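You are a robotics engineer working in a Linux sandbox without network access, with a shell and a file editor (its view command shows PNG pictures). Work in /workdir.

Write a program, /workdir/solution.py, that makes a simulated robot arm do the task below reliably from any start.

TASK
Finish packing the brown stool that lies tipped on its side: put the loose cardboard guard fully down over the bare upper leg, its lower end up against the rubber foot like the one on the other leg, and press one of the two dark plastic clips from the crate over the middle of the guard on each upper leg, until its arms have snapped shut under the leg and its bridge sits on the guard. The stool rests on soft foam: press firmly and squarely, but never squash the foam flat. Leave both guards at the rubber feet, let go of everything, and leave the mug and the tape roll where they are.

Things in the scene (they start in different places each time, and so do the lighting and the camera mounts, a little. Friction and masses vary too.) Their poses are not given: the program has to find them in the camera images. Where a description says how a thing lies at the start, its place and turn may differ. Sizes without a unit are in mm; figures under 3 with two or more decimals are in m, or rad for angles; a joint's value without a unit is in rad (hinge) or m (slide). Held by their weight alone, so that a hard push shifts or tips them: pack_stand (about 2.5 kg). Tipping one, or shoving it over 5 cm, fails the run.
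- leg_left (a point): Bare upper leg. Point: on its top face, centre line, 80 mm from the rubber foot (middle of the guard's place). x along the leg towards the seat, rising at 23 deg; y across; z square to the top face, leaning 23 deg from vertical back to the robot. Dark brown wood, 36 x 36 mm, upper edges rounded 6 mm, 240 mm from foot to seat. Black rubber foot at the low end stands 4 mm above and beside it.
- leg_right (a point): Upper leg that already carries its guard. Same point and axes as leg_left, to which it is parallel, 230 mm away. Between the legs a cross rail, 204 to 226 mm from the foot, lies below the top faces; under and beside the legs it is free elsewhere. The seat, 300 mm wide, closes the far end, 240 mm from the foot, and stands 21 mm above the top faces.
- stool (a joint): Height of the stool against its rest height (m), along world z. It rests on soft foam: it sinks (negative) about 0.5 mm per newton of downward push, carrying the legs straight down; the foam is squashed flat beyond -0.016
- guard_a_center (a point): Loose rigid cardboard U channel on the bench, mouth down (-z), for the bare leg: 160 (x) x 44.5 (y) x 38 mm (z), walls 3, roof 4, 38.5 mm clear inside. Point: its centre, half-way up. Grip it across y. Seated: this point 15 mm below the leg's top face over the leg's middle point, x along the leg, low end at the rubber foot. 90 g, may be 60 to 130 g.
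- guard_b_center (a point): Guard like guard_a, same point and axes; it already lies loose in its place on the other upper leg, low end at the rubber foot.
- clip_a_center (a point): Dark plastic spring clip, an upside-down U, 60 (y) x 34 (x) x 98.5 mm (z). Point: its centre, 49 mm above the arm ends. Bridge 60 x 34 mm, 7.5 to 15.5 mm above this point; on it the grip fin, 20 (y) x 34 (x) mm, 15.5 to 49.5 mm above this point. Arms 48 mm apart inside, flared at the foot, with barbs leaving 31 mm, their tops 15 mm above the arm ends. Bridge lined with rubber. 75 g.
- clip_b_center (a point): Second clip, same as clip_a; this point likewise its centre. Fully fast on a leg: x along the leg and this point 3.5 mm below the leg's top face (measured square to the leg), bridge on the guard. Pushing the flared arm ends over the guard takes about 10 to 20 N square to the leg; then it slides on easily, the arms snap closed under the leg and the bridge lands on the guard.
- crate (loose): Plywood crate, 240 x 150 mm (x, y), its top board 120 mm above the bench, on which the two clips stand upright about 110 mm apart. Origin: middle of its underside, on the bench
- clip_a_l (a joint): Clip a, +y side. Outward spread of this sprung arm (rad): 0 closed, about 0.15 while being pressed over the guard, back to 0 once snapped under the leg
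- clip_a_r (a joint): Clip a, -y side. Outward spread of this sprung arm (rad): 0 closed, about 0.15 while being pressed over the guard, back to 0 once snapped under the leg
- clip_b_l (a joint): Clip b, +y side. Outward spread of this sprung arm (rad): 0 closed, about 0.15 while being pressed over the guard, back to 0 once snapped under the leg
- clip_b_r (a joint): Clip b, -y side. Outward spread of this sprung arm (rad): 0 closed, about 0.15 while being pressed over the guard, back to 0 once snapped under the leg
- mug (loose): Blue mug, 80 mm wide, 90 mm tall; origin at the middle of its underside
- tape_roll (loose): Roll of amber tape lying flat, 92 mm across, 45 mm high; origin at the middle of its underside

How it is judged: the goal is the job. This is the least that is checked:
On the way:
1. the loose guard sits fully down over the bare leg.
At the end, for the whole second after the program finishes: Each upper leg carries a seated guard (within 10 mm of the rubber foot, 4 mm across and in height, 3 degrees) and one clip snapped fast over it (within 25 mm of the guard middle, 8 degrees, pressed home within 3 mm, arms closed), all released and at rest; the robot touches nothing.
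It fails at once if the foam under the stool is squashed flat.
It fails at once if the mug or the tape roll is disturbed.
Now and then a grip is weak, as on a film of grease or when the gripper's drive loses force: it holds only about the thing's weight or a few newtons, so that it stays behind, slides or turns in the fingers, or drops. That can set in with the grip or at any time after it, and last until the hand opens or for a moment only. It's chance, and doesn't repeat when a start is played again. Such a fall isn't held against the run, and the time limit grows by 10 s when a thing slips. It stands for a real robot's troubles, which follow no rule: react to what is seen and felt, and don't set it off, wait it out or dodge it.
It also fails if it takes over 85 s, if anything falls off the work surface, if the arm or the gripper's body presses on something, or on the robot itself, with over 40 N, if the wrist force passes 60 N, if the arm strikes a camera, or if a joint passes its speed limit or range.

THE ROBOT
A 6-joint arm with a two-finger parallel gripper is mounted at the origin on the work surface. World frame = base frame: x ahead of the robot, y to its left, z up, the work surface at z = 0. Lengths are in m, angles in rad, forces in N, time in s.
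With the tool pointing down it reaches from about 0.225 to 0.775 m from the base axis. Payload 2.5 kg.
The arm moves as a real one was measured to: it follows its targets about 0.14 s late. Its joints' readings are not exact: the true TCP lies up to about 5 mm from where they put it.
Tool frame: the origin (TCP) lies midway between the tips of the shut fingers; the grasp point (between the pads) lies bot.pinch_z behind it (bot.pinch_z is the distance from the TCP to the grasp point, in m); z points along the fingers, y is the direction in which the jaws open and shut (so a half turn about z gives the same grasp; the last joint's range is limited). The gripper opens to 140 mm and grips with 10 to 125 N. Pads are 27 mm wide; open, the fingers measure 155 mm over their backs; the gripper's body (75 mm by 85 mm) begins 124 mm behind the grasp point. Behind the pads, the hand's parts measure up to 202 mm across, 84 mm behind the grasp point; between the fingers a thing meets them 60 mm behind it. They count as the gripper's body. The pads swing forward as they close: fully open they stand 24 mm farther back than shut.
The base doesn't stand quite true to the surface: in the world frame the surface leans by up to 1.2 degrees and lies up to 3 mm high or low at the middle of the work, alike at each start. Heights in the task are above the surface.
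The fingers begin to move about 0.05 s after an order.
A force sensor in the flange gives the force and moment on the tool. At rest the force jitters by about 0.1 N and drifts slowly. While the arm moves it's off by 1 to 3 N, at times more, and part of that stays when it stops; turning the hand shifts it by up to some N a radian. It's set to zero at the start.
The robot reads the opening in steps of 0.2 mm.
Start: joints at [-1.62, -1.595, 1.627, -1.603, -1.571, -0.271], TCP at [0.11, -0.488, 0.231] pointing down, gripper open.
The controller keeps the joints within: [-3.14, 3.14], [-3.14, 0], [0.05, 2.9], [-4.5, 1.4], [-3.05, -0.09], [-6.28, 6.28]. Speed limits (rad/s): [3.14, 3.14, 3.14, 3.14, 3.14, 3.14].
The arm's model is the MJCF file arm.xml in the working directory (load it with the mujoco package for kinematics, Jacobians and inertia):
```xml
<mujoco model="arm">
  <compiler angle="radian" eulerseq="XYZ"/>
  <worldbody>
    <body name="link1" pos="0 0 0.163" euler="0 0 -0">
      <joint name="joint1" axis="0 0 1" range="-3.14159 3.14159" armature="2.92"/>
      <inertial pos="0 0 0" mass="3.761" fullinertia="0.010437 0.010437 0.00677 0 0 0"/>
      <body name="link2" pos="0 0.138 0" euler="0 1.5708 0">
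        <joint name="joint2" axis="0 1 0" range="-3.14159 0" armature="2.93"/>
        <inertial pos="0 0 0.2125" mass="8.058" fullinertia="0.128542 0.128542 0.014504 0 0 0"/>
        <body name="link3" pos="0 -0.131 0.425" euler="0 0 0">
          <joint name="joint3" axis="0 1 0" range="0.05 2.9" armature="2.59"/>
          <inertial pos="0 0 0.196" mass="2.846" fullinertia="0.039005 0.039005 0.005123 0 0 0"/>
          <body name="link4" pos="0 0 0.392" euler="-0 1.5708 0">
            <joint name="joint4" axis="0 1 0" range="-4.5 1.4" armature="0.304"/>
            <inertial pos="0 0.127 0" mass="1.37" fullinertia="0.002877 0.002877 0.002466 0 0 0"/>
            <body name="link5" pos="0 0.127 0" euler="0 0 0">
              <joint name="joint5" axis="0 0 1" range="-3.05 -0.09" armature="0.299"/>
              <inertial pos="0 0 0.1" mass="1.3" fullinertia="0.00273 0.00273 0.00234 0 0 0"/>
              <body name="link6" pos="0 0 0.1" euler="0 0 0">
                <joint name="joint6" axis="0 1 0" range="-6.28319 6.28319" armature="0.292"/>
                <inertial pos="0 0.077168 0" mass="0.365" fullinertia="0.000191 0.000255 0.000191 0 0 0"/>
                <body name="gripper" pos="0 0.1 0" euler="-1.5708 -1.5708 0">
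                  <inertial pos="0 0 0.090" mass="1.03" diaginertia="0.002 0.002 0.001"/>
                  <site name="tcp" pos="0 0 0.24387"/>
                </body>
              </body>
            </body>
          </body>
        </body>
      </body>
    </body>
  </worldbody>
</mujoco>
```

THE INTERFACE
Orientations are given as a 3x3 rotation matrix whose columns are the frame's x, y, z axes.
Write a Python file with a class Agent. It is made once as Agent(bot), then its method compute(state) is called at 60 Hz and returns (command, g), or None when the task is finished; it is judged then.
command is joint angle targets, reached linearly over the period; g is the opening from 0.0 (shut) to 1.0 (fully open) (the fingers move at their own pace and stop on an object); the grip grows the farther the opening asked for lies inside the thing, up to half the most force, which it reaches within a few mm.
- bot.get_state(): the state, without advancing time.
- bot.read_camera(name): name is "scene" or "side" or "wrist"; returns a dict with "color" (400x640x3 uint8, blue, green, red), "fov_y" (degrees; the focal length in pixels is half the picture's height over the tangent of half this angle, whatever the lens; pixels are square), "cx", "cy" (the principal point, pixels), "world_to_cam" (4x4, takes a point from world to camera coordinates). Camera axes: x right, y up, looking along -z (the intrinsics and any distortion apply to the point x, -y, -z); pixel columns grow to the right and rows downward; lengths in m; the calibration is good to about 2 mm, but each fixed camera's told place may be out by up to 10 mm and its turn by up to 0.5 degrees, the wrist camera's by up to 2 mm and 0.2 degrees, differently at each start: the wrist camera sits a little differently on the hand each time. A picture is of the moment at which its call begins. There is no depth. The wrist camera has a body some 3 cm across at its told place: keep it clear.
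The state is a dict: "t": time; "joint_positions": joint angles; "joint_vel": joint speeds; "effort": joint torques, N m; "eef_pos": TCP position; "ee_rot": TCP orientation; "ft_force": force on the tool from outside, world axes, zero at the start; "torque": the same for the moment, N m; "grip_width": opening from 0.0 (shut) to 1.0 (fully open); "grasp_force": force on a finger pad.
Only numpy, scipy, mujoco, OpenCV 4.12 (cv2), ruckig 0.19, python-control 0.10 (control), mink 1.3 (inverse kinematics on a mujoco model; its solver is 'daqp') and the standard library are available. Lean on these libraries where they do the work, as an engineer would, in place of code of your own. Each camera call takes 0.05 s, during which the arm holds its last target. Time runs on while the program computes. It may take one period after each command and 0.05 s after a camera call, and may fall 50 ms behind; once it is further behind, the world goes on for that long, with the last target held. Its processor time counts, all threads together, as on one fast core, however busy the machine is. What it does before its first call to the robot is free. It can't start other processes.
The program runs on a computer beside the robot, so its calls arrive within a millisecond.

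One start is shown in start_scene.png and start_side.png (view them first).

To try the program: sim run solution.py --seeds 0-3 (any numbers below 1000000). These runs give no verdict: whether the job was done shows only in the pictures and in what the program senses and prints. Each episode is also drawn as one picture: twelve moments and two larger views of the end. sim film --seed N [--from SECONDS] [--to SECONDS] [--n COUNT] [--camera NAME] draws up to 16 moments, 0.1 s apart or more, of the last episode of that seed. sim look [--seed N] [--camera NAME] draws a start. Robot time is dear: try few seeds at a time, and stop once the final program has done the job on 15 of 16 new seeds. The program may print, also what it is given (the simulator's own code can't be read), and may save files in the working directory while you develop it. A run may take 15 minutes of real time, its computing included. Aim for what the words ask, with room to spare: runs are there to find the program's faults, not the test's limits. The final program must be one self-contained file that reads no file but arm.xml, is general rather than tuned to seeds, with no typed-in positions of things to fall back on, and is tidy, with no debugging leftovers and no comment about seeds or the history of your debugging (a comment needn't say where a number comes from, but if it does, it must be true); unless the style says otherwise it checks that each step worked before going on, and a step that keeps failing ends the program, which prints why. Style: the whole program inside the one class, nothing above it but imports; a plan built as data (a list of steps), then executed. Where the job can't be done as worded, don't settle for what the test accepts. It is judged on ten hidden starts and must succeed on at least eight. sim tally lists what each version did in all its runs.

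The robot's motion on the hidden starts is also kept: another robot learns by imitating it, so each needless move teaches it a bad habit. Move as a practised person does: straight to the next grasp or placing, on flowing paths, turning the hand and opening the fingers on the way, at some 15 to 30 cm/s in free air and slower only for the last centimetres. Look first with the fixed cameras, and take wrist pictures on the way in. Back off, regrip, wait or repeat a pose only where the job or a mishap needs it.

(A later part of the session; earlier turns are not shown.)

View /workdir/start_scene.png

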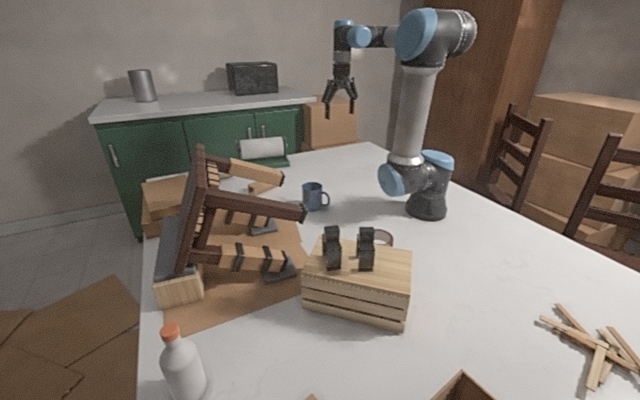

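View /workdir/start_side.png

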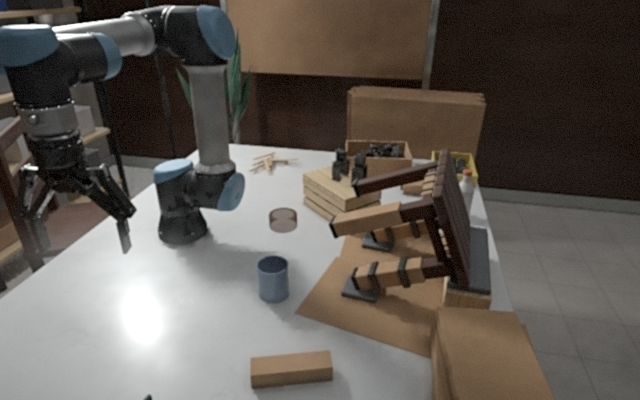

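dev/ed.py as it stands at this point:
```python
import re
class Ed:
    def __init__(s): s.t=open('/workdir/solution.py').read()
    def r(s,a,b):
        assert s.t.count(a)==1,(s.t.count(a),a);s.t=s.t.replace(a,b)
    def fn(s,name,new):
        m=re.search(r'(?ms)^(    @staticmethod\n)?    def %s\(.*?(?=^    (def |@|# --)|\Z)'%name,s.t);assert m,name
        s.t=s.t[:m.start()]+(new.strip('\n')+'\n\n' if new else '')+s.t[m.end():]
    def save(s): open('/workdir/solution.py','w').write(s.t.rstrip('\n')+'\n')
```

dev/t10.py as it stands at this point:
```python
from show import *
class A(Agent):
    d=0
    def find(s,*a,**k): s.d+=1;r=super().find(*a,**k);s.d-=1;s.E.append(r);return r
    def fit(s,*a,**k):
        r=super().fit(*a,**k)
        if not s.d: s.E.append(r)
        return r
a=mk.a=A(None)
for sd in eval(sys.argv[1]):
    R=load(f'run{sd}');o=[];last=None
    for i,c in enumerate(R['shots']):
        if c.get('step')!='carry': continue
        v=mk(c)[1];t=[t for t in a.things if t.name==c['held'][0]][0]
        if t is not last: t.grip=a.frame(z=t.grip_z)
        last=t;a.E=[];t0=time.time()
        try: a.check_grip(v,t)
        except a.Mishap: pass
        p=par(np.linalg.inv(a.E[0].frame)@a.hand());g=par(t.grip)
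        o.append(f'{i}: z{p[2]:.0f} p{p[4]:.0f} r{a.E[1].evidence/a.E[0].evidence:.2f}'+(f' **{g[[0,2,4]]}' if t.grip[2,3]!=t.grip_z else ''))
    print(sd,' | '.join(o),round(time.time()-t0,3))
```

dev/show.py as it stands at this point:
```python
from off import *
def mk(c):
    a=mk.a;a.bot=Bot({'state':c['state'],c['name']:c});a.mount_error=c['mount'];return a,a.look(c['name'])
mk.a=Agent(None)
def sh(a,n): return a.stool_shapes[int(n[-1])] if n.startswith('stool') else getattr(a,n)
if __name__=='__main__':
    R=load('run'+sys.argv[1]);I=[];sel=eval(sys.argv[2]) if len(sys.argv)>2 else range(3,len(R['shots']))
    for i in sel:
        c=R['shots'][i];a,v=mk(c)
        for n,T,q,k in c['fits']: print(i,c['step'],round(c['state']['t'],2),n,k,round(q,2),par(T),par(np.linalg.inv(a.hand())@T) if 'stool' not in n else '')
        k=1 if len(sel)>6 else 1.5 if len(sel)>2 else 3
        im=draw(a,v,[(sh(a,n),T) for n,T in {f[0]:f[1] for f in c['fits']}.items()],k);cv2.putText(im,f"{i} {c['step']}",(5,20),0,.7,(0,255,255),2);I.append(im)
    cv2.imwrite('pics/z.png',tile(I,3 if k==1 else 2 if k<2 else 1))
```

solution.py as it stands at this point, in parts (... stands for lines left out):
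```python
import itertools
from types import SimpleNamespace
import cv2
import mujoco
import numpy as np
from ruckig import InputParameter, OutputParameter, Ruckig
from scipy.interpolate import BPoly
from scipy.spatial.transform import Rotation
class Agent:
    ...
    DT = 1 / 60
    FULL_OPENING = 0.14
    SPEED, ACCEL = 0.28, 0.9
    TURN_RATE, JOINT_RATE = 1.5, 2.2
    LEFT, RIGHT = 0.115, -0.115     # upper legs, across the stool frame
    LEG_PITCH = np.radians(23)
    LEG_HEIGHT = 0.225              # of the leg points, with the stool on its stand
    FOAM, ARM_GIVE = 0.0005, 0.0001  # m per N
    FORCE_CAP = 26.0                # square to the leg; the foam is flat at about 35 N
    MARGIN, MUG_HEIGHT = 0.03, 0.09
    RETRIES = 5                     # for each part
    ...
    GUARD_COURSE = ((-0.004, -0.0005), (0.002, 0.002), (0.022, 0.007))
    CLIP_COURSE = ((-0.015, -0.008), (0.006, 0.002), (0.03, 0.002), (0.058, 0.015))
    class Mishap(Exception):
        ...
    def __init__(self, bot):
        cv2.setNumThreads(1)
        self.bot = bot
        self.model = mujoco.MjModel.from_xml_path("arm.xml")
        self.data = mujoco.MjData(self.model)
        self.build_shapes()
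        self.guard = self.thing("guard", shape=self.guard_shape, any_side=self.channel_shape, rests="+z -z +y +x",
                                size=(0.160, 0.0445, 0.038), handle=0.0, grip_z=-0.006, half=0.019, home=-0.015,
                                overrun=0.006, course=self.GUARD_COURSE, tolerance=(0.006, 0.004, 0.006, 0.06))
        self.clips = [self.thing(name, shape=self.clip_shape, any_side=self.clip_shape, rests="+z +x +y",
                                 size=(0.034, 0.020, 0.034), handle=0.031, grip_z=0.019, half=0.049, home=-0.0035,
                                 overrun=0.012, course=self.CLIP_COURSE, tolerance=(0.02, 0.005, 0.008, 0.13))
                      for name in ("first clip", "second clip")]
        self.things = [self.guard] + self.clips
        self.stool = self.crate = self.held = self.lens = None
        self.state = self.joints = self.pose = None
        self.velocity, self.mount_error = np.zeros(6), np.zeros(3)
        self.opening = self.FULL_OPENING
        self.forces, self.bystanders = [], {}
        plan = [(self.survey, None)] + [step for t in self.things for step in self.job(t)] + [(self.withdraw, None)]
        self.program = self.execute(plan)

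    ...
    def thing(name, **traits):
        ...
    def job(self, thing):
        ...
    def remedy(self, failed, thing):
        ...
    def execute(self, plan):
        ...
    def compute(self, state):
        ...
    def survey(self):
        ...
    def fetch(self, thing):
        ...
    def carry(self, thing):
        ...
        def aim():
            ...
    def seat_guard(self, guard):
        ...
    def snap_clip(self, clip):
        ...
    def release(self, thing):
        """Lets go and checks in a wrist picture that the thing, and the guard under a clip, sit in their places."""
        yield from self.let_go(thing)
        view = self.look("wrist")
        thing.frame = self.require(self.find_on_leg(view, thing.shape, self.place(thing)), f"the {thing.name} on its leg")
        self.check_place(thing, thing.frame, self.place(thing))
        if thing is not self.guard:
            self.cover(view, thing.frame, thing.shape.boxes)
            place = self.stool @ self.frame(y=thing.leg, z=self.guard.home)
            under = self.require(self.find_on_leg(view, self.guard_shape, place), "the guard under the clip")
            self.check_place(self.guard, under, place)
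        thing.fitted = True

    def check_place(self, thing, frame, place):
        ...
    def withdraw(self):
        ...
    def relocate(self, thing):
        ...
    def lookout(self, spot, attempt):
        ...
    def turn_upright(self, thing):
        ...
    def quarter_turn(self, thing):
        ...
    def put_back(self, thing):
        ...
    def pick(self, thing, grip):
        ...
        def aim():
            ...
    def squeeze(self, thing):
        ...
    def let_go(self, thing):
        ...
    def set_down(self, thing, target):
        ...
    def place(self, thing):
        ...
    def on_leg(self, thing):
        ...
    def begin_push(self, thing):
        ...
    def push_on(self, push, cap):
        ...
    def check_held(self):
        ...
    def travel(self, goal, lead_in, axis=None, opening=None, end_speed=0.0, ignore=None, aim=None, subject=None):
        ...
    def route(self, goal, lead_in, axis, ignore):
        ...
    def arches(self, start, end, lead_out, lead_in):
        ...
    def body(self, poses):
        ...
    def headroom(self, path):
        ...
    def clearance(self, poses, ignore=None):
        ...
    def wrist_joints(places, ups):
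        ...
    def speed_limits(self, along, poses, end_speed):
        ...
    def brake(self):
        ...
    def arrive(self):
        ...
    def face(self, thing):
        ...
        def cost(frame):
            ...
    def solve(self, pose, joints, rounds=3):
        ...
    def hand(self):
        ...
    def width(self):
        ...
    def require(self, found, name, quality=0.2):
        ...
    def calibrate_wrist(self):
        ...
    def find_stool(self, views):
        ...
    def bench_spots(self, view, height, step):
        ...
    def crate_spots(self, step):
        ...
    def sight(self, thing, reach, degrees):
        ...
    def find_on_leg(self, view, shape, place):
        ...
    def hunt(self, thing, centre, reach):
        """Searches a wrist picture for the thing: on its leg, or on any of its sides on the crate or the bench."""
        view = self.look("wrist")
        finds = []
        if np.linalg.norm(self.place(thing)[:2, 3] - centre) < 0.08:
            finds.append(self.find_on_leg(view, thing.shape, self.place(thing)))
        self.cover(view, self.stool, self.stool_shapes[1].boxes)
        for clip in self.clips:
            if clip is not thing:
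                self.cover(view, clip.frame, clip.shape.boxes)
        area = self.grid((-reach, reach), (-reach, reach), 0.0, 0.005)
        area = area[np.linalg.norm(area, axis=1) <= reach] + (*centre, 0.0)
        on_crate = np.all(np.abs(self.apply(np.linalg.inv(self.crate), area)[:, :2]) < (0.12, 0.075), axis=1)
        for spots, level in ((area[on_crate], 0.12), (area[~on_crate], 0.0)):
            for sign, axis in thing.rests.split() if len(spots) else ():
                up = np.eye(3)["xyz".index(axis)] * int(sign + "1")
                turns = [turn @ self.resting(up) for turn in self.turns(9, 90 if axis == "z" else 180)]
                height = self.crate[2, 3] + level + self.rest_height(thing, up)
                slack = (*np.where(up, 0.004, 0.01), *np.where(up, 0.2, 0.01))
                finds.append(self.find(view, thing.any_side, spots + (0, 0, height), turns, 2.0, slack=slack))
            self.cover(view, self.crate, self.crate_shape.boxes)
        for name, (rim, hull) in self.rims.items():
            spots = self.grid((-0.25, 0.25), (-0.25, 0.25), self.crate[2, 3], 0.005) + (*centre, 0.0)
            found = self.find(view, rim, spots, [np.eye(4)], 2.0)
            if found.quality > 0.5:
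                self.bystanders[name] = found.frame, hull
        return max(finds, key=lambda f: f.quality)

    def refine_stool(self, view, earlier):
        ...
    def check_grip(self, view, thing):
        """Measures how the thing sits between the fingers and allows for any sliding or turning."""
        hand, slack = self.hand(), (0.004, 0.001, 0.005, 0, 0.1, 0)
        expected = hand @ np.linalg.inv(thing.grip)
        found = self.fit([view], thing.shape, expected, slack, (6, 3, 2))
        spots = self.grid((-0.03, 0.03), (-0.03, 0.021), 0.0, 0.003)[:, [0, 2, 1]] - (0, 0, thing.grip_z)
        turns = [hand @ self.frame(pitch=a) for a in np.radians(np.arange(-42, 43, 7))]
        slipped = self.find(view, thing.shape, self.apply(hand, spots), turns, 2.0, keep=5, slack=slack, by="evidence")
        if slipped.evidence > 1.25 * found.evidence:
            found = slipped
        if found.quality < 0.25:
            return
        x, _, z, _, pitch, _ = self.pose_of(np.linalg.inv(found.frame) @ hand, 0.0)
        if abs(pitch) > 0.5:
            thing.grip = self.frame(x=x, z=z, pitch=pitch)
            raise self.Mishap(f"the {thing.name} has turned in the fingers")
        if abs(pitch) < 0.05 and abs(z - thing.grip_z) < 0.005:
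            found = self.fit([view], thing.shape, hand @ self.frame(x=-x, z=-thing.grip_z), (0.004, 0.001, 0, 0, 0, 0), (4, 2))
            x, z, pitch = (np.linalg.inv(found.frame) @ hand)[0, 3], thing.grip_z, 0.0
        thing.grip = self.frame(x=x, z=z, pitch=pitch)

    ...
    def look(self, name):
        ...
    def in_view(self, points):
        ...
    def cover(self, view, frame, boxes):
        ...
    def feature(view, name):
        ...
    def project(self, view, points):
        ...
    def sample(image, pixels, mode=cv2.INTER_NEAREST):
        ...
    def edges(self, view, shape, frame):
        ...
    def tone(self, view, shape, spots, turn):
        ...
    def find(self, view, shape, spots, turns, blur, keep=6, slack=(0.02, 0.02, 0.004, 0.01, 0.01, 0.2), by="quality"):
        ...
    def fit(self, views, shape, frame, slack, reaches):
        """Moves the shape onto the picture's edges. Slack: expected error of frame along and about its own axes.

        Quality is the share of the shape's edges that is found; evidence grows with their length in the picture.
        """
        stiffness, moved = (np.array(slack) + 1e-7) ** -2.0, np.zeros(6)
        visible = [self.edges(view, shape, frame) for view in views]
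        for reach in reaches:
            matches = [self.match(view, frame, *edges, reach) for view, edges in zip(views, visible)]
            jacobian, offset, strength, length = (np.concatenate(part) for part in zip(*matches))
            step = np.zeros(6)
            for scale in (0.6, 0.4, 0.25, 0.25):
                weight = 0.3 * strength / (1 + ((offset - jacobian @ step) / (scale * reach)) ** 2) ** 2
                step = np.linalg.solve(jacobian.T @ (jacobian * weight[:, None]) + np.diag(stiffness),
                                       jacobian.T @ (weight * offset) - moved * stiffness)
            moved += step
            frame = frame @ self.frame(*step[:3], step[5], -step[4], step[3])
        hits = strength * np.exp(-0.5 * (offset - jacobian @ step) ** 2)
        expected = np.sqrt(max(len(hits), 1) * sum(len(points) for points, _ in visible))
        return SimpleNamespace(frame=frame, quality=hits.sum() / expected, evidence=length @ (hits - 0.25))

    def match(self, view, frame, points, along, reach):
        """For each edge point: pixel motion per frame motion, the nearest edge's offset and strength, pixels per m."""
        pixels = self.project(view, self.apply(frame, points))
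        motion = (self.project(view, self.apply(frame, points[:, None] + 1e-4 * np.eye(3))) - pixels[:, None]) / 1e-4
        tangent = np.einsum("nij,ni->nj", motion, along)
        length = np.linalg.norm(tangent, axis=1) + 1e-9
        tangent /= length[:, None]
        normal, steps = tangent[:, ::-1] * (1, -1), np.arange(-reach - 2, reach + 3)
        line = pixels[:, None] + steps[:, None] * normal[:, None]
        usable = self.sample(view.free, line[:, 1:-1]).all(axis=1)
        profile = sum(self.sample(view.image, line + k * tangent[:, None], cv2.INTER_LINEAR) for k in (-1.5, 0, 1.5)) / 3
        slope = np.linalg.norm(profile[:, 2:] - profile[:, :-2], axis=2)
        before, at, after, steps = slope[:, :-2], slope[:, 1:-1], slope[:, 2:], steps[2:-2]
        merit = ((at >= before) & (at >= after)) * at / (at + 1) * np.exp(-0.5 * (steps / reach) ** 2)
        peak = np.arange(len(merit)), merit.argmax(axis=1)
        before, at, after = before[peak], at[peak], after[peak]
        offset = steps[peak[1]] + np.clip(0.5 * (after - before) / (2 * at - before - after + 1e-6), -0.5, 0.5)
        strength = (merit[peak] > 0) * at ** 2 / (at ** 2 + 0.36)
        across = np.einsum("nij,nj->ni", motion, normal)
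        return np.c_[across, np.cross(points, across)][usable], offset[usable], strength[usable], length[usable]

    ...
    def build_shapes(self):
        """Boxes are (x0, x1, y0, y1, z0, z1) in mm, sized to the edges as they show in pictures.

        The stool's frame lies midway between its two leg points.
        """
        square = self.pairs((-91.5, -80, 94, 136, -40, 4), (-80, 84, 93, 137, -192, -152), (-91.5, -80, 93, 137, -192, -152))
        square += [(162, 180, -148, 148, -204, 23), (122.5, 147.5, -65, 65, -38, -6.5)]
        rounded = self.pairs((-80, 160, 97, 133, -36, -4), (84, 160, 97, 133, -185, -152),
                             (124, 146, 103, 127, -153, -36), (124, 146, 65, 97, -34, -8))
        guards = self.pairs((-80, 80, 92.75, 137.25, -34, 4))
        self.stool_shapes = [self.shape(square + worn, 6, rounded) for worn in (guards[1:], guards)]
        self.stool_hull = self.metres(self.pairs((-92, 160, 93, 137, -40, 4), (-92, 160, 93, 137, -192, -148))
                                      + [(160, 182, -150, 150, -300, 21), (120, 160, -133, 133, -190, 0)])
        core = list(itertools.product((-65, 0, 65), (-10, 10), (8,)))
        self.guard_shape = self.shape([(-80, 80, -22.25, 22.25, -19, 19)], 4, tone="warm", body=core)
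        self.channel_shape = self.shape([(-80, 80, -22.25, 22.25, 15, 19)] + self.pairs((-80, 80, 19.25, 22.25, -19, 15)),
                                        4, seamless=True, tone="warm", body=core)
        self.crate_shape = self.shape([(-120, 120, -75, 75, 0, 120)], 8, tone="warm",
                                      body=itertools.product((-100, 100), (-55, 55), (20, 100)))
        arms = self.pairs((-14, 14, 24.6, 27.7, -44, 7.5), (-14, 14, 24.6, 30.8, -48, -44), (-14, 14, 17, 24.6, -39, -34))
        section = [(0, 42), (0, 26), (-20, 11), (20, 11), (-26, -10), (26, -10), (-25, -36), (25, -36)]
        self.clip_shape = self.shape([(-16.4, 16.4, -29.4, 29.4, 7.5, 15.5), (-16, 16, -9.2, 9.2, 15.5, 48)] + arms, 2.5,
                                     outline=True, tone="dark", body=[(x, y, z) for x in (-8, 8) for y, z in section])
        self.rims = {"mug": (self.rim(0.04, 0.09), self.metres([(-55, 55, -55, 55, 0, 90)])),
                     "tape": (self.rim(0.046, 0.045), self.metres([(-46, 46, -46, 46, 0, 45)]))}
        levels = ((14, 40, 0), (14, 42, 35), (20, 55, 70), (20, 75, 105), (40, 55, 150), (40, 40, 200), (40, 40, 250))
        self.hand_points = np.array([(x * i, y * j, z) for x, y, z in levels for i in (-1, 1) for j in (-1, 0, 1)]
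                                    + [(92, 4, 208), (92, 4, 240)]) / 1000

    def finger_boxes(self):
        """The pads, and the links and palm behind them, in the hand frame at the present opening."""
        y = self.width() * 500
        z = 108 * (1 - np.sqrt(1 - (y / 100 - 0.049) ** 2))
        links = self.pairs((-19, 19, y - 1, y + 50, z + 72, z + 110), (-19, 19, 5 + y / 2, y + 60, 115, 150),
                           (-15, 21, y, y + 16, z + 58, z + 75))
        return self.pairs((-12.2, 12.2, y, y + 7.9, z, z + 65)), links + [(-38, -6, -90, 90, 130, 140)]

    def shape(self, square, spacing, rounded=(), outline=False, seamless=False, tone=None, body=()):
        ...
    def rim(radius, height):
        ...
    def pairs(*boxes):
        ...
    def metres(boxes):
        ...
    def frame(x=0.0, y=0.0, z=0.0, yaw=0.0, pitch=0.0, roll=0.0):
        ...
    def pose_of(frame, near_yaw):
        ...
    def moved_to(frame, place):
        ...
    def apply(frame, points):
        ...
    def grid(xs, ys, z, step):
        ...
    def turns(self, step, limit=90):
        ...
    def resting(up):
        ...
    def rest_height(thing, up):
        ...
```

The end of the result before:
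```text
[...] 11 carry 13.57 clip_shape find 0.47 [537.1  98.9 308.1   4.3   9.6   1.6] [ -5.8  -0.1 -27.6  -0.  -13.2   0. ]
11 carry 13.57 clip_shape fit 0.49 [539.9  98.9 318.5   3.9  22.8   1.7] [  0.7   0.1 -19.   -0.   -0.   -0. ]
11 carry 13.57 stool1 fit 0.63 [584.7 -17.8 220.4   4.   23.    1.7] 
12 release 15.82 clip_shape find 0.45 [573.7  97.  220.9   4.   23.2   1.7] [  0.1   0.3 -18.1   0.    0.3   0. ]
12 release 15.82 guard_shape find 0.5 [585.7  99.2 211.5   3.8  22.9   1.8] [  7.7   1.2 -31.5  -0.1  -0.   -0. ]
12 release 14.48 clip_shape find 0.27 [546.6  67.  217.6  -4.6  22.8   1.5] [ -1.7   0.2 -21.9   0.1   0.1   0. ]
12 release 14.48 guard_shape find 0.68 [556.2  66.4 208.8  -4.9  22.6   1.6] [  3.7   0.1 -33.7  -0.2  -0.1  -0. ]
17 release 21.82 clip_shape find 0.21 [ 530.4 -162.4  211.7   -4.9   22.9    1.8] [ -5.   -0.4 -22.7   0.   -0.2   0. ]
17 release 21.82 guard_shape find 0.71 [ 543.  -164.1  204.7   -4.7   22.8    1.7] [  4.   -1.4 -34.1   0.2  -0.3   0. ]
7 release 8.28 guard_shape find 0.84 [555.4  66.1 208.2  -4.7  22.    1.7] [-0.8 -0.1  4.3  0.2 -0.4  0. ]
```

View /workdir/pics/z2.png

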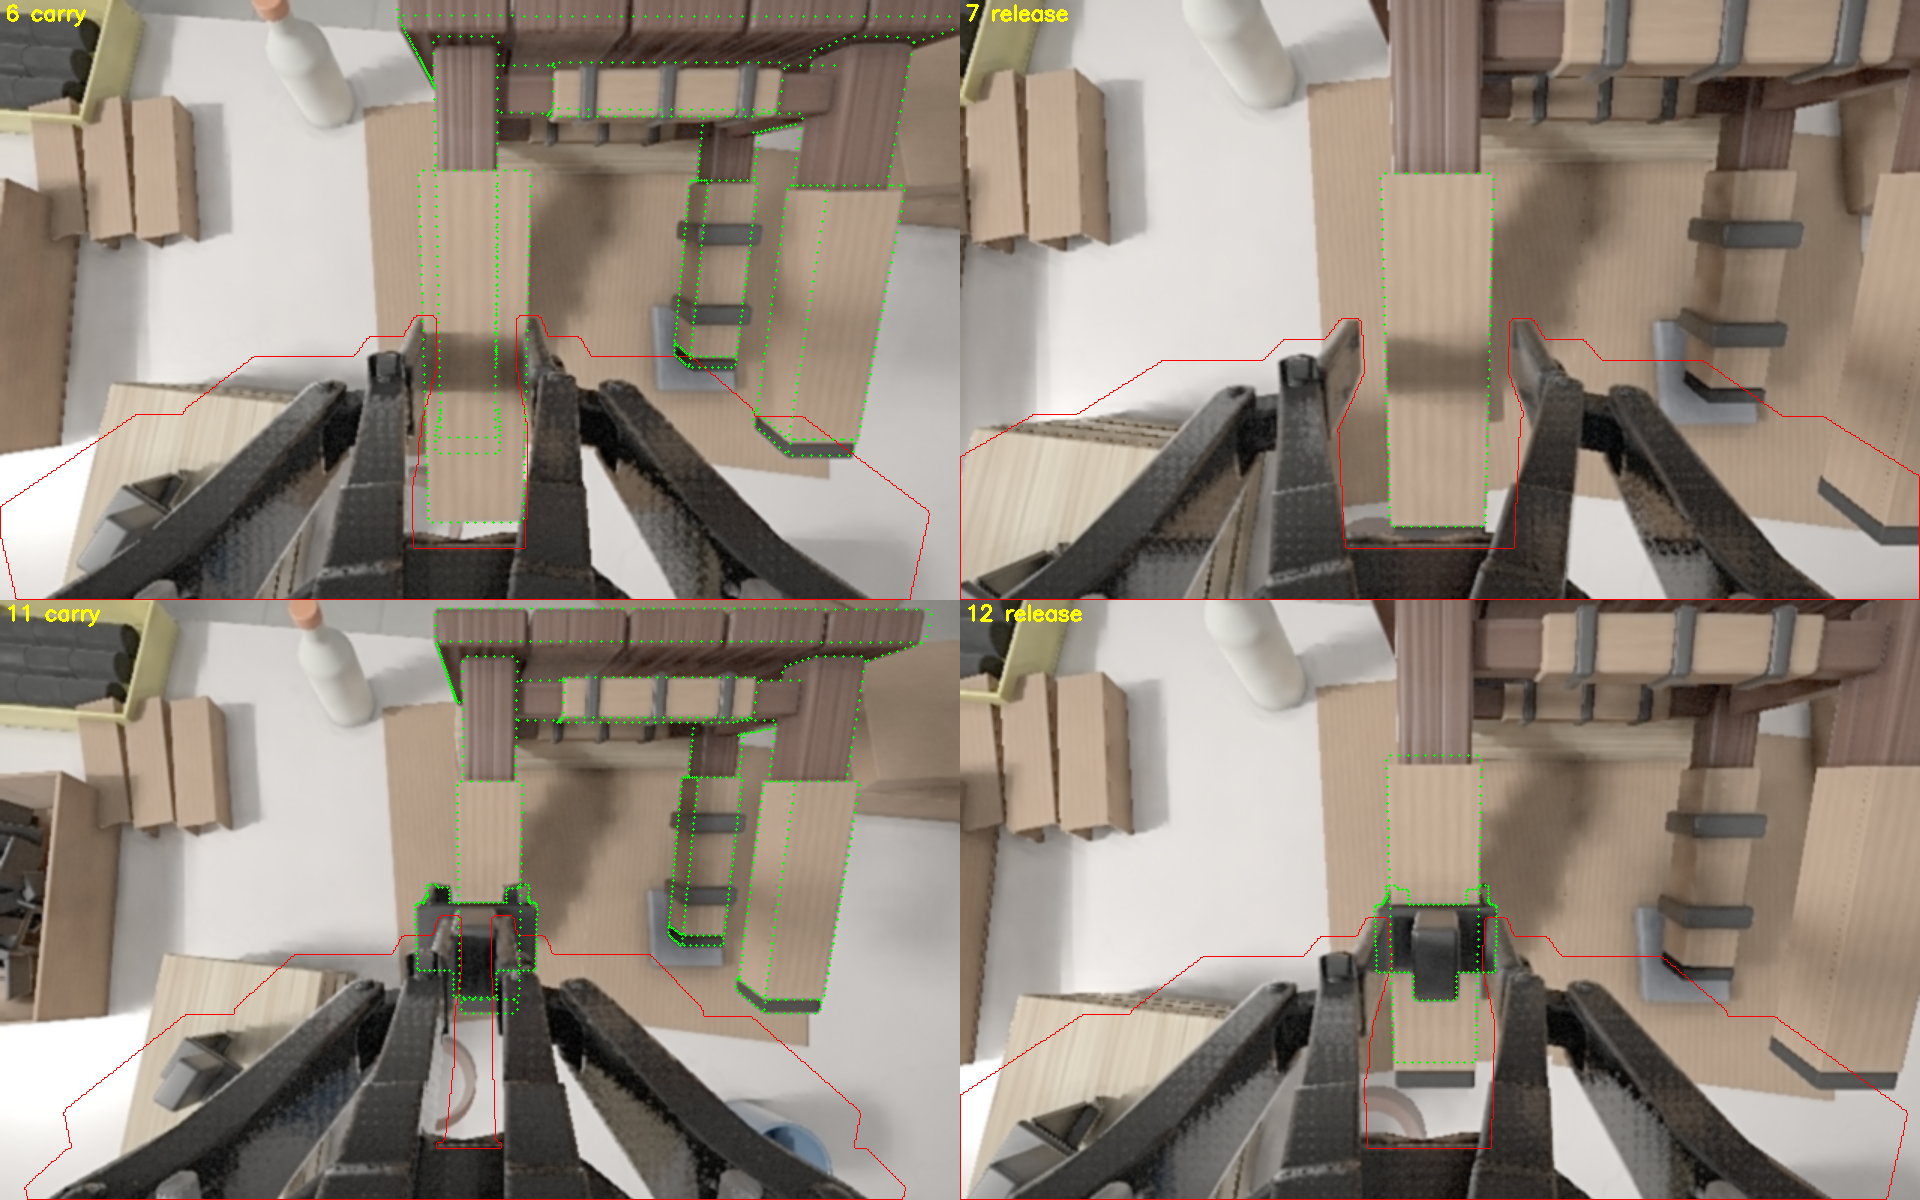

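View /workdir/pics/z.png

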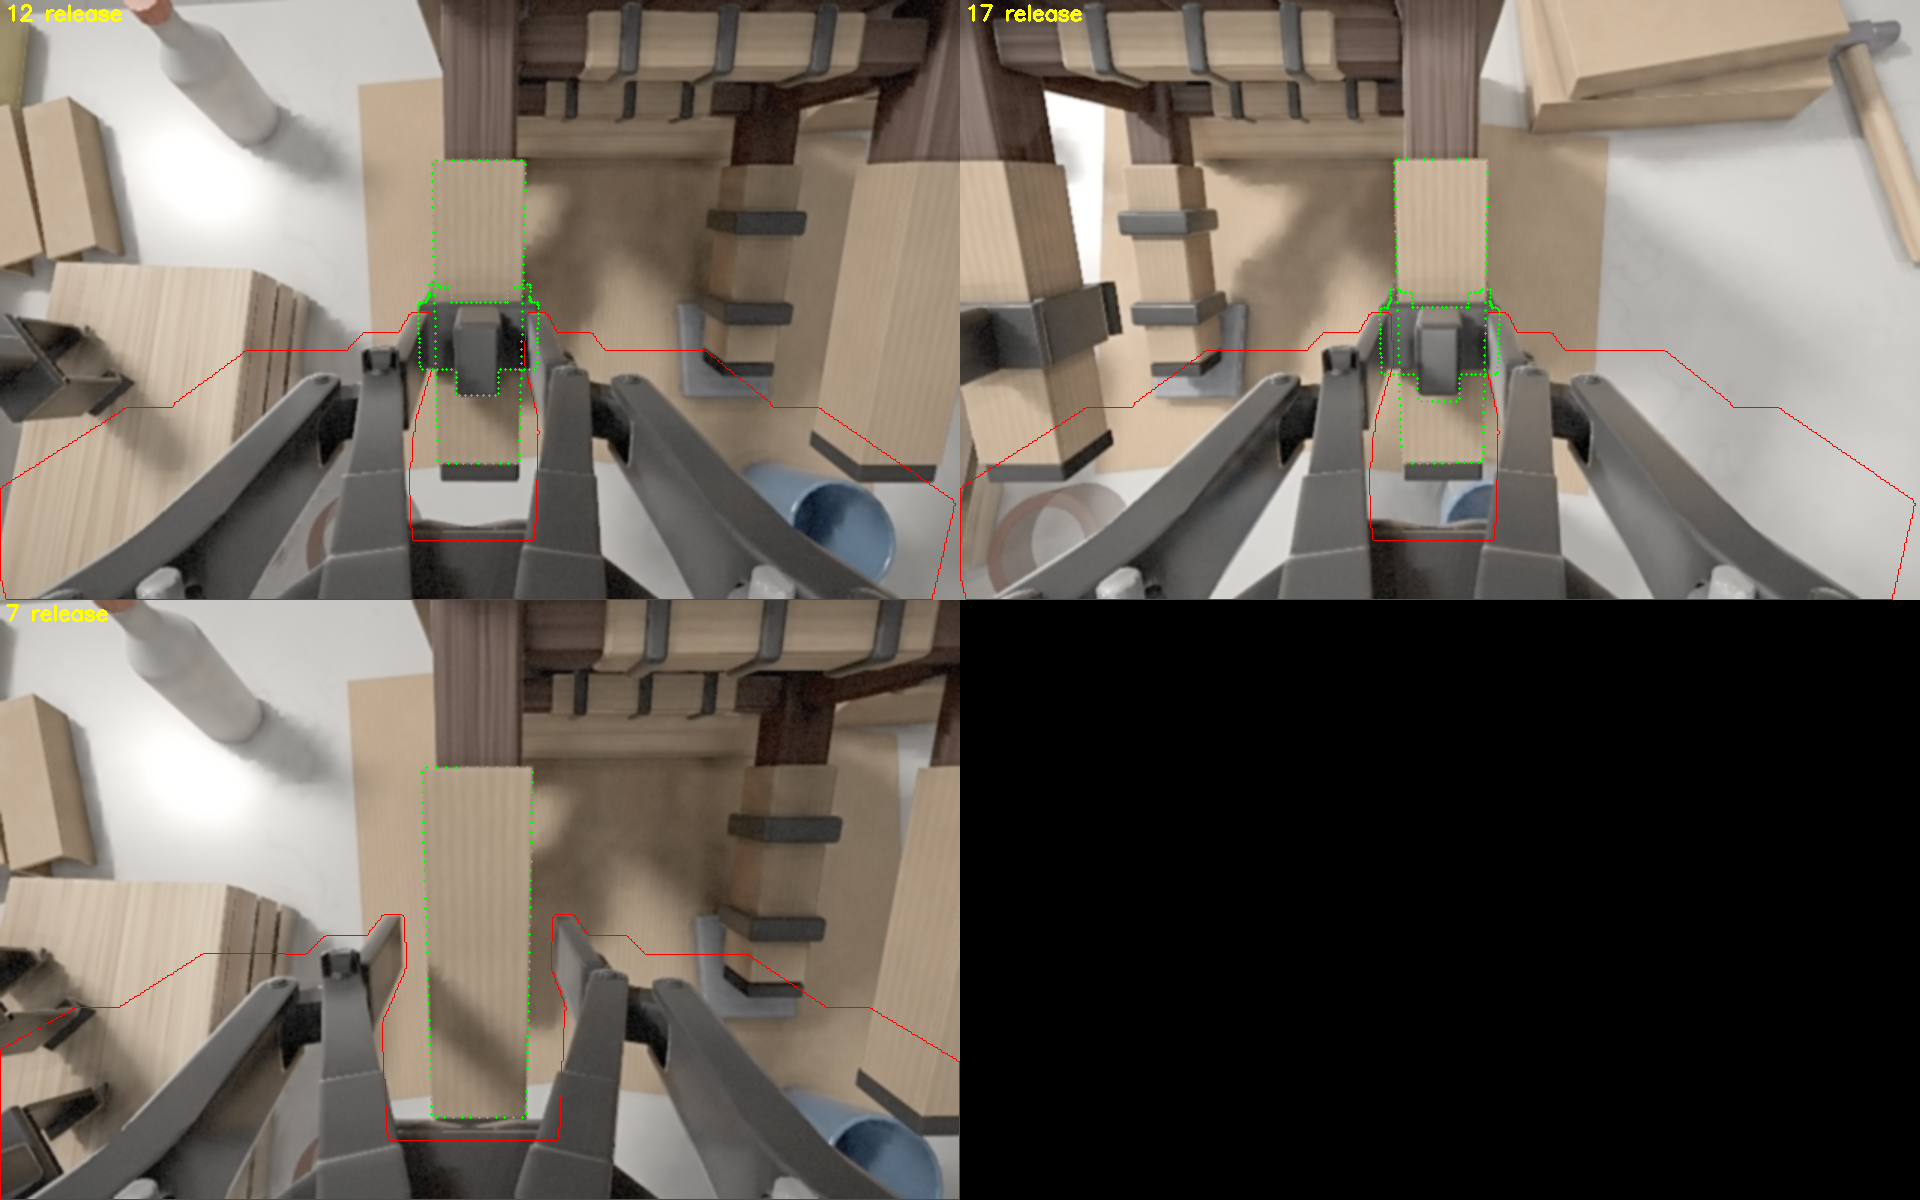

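```bash
cd /workdir/dev; python - <<'E'
from ed import Ed
e=Ed()
e.r("        length = np.linalg.norm(tangent, axis=1) + 1e-9\n        tangent /= length[:, None]\n","        tangent /= np.linalg.norm(tangent, axis=1, keepdims=True) + 1e-9\n")
e.r("strength[usable], length[usable]","strength[usable], pixels[usable]")
e.r("offset and strength, pixels per m.","offset and strength, its pixel.")
e.r("jacobian, offset, strength, length =","jacobian, offset, strength, pixels =")
e.r("        return SimpleNamespace(frame=frame, quality=hits.sum() / expected, evidence=length @ (hits - 0.25))","""        _, cell, crowd = np.unique(pixels // 4 @ (1, 1000), return_inverse=True, return_counts=True)
        return SimpleNamespace(frame=frame, quality=hits.sum() / expected, evidence=np.sum((hits - 0.25) / crowd[cell]))""")
e.r("""        self.clip_shape = self.shape([(-16.4, 16.4, -29.4, 29.4, 7.5, 15.5), (-16, 16, -9.2, 9.2, 15.5, 48)] + arms, 2.5,
                                     outline=True, tone="dark", body=[(x, y, z) for x in (-8, 8) for y, z in section])
""","""        top = [(-16.4, 16.4, -29.4, 29.4, 7.5, 15.5), (-16, 16, -9.2, 9.2, 15.5, 48)]
        self.clip_shape = self.shape(top + arms, 2.5, outline=True, tone="dark",
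                                     body=[(x, y, z) for x in (-8, 8) for y, z in section])
        self.clip_top_shape = self.shape(top, 2.5, outline=True)
""")
e.r('any_side=self.channel_shape, ','any_side=self.channel_shape, worn=self.guard_shape, ')
e.r('any_side=self.clip_shape, ','any_side=self.clip_shape, worn=self.clip_top_shape, ')
e.t=e.t.replace("self.find_on_leg(view, thing.shape,","self.find_on_leg(view, thing.worn,")
e.r("(-38, -6, -90, 90, 130, 140)","(-38, -1, -90, 90, 130, 140)")
e.r("slipped.evidence > 1.25 *","slipped.evidence > 1.4 *")
e.r("abs(pitch) < 0.05 and","abs(pitch) < 0.065 and")
e.save()
E
OMP_NUM_THREADS=1 python t10.py "range(11)"
cat > t11.py <<'E'
from show import *
a=mk.a
for sd in eval(sys.argv[1]):
    R=load(f'run{sd}');o=[];vs=[]
    for i,c in enumerate(R['shots']):
        if c.get('step')=='carry':
            v=mk(c)[1];t=[t for t in a.things if t.name==c['held'][0]][0];a.held=t;t.grip=np.linalg.inv(c['fits'][0][1])@a.hand();a.guard.fitted=t is not a.guard
            for x,f in zip(a.things,c['frames']): x.frame=f
            if not vs: a.stool=c['stool']
            a.refine_stool(v,vs)
        if c.get('step')=='release':
            vs=[];v=mk(c)[1];t.leg=.115*np.sign((np.linalg.inv(a.stool)@a.hand())[1,3])
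            r=a.find_on_leg(v,t.worn,a.place(t));o.append(f'{t.name[:2]} {r.quality:.2f} {par(np.linalg.inv(a.place(t))@r.frame)[:3]}')
            if t is not a.guard:
                a.cover(v,r.frame,t.shape.boxes);p=a.stool@a.frame(y=t.leg,z=-.015);r=a.find_on_leg(v,a.guard_shape,p);o.append(f'g {r.quality:.2f} {par(np.linalg.inv(p)@r.frame)[:3]}')
                if (sd,i)==(8,12): print(a.tone(v,a.guard_shape,a.apply(p,a.grid((-.01,.02),(0,0),0,.002)),p))
    print(sd,' | '.join(o))
E
python t11.py "range(11)"
```

```text
0 5: z-6 p0 r1.02 | 6: z-5 p1 r1.00 | 10: z21 p1 r1.11 | 11: z18 p1 r2.45 **[ 6.3 34.  16. ] | 15: z21 p0 r1.05 | 16: z21 p1 r1.00 0.049
1 5: z-6 p-0 r1.00 | 6: z-6 p-0 r1.05 | 10: z18 p-2 r0.79 | 11: z17 p-1 r0.80 | 15: z20 p1 r1.04 | 16: z21 p1 r0.94 0.056
2 5: z-6 p1 r1.00 | 6: z-7 p0 r1.00 | 10: z20 p-2 r0.96 | 11: z20 p-2 r1.01 | 15: z20 p-2 r1.13 | 16: z19 p-2 r0.97 0.042
3 5: z-3 p-1 r1.45 | 6: z-5 p-1 r1.26 | 10: z19 p-2 r0.88 | 11: z18 p-2 r0.92 | 15: z18 p-2 r1.10 | 16: z19 p-2 r1.03 0.046
4 5: z-7 p-1 r1.01 | 6: z-7 p-1 r1.00 | 10: z20 p-3 r0.91 | 11: z19 p-3 r0.76 | 15: z17 p0 r0.97 | 16: z20 p0 r1.01 0.058
5 5: z-5 p1 r1.08 | 6: z-4 p3 r1.03 | 10: z21 p-0 r1.04 | 11: z20 p-0 r1.17 | 15: z20 p0 r1.35 | 16: z19 p-2 r1.03 0.048
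6 5: z-6 p-1 r1.07 | 6: z-6 p-1 r1.05 | 10: z19 p-1 r0.98 | 11: z20 p-1 r1.02 | 15: z19 p-1 r1.02 | 16: z21 p-1 r1.09 0.05
7 5: z-5 p1 r1.00 | 6: z-5 p1 r1.00 | 10: z21 p-1 r1.07 | 11: z22 p-1 r1.09 | 12: z20 p-1 r1.20 | 13: z22 p-1 r1.10 | 17: z21 p-0 r1.12 | 18: z22 p-0 r1.04 0.059
8 5: z-5 p1 r1.00 | 6: z-6 p-0 r1.09 | 10: z22 p-2 r1.04 | 11: z21 p-1 r1.04 | 15: z22 p-1 r1.02 | 16: z22 p-1 r1.00 0.052
9 5: z-7 p1 r1.03 | 6: z-4 p2 r1.03 | 10: z20 p-0 r1.00 | 11: z20 p0 r1.00 | 15: z19 p-1 r1.00 | 16: z19 p0 r1.00 0.056
10 5: z-8 p0 r1.16 | 6: z-6 p-0 r1.00 | 10: z20 p0 r1.01 | 11: z21 p-0 r1.14 | 15: z21 p-0 r1.31 | 16: z22 p-0 r1.13 0.052
0 gu 0.88 [-0.5  0.3 -0.9] | fi 0.65 [-5.6  0.3  0.5] | g 0.83 [1.2 0.5 0.3] | se 0.70 [-3.3 -0.1  0.6] | g 0.60 [ 0.6 -0.9 -0.2]
1 gu 0.90 [ 0.2 -0.6  0.2] | fi 0.54 [-4.2 -0.1 -0.6] | g 0.69 [-0.1 -0.6 -0. ] | se 0.57 [-2.2 -0.4 -0.9] | g 0.75 [ 0.4 -0.4  0.1]
2 gu 0.78 [ 0.6  0.4 -0.6] | fi 0.70 [-0.9 -0.8  0.2] | g 0.69 [0.7 1.2 0.3] | se 0.56 [-0.8  0.3  0. ] | g 0.67 [ 1.6 -0.4 -0.3]
3 gu 0.22 [34.1  0.4 -0.2] | fi 0.63 [-4.   0.3 -0.2] | g 0.63 [ 0.9  0.4 -0.1] | se 0.67 [-1.9  0.6 -0.6] | g 0.61 [ 1.  -0.4 -0.7]
4 gu 0.68 [ 0.  -1.1 -0.2] | fi 0.68 [-1.9 -0.2  0.7] | g 0.66 [ 0.  -0.4  0. ] | se 0.63 [-3.8  0.2  0.7] | g 0.58 [ 0.6 -0.7 -0.6]
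5 gu 0.81 [-0.4 -0.4 -2.4] | fi 0.67 [-4.  -0.1  0.1] | g 0.68 [ 1.5  0.3 -0. ] | se 0.70 [-4.7 -0.4  0. ] | g 0.71 [ 1.3 -1.3 -0.1]
6 gu 0.88 [-0.2 -0.1 -0.7] | fi 0.52 [-3.1 -0.4  0.8] | g 0.73 [ 0.8  0.  -0.2] | se 0.62 [-5.5  0.2 -0.3] | g 0.71 [ 1.1 -0.4  0.2]
7 gu 0.74 [0.2 0.  0.1] | fi 0.67 [-2.9 -0.1  0.6] | g 0.65 [1.3 0.3 0.3] | se 0.69 [-2.8  0.2  0.4] | g 0.58 [ 1.2  0.1 -0.3]
[1. 1. 1. 1. 1. 1. 1. 1. 1. 1. 1. 1. 1. 1. 1. 1.]
8 gu 0.75 [-3.4 -2.2 -1.9] | fi 0.65 [-2.9 -0.3  1.4] | g 0.70 [0.6 0.8 0.6] | se 0.52 [-0.8 -0.6  0. ] | g 0.67 [ 0.3 -0.5  0.8]
9 gu 0.72 [-1.8 -1.7 -2.5] | fi 0.56 [-0.3  0.5  0.3] | g 0.69 [ 1.   0.5 -0.4] | se 0.54 [-0.7  0.3  0.1] | g 0.76 [ 0.6 -0.9 -0.1]
10 gu 0.76 [ 0.  -0.3  0.5] | fi 0.67 [-2.4 -0.2  0.6] | g 0.72 [ 1.2 -1.  -0.1] | se 0.69 [-4.4  0.3 -0.1] | g 0.59 [ 1.4  0.1 -0.6]
```

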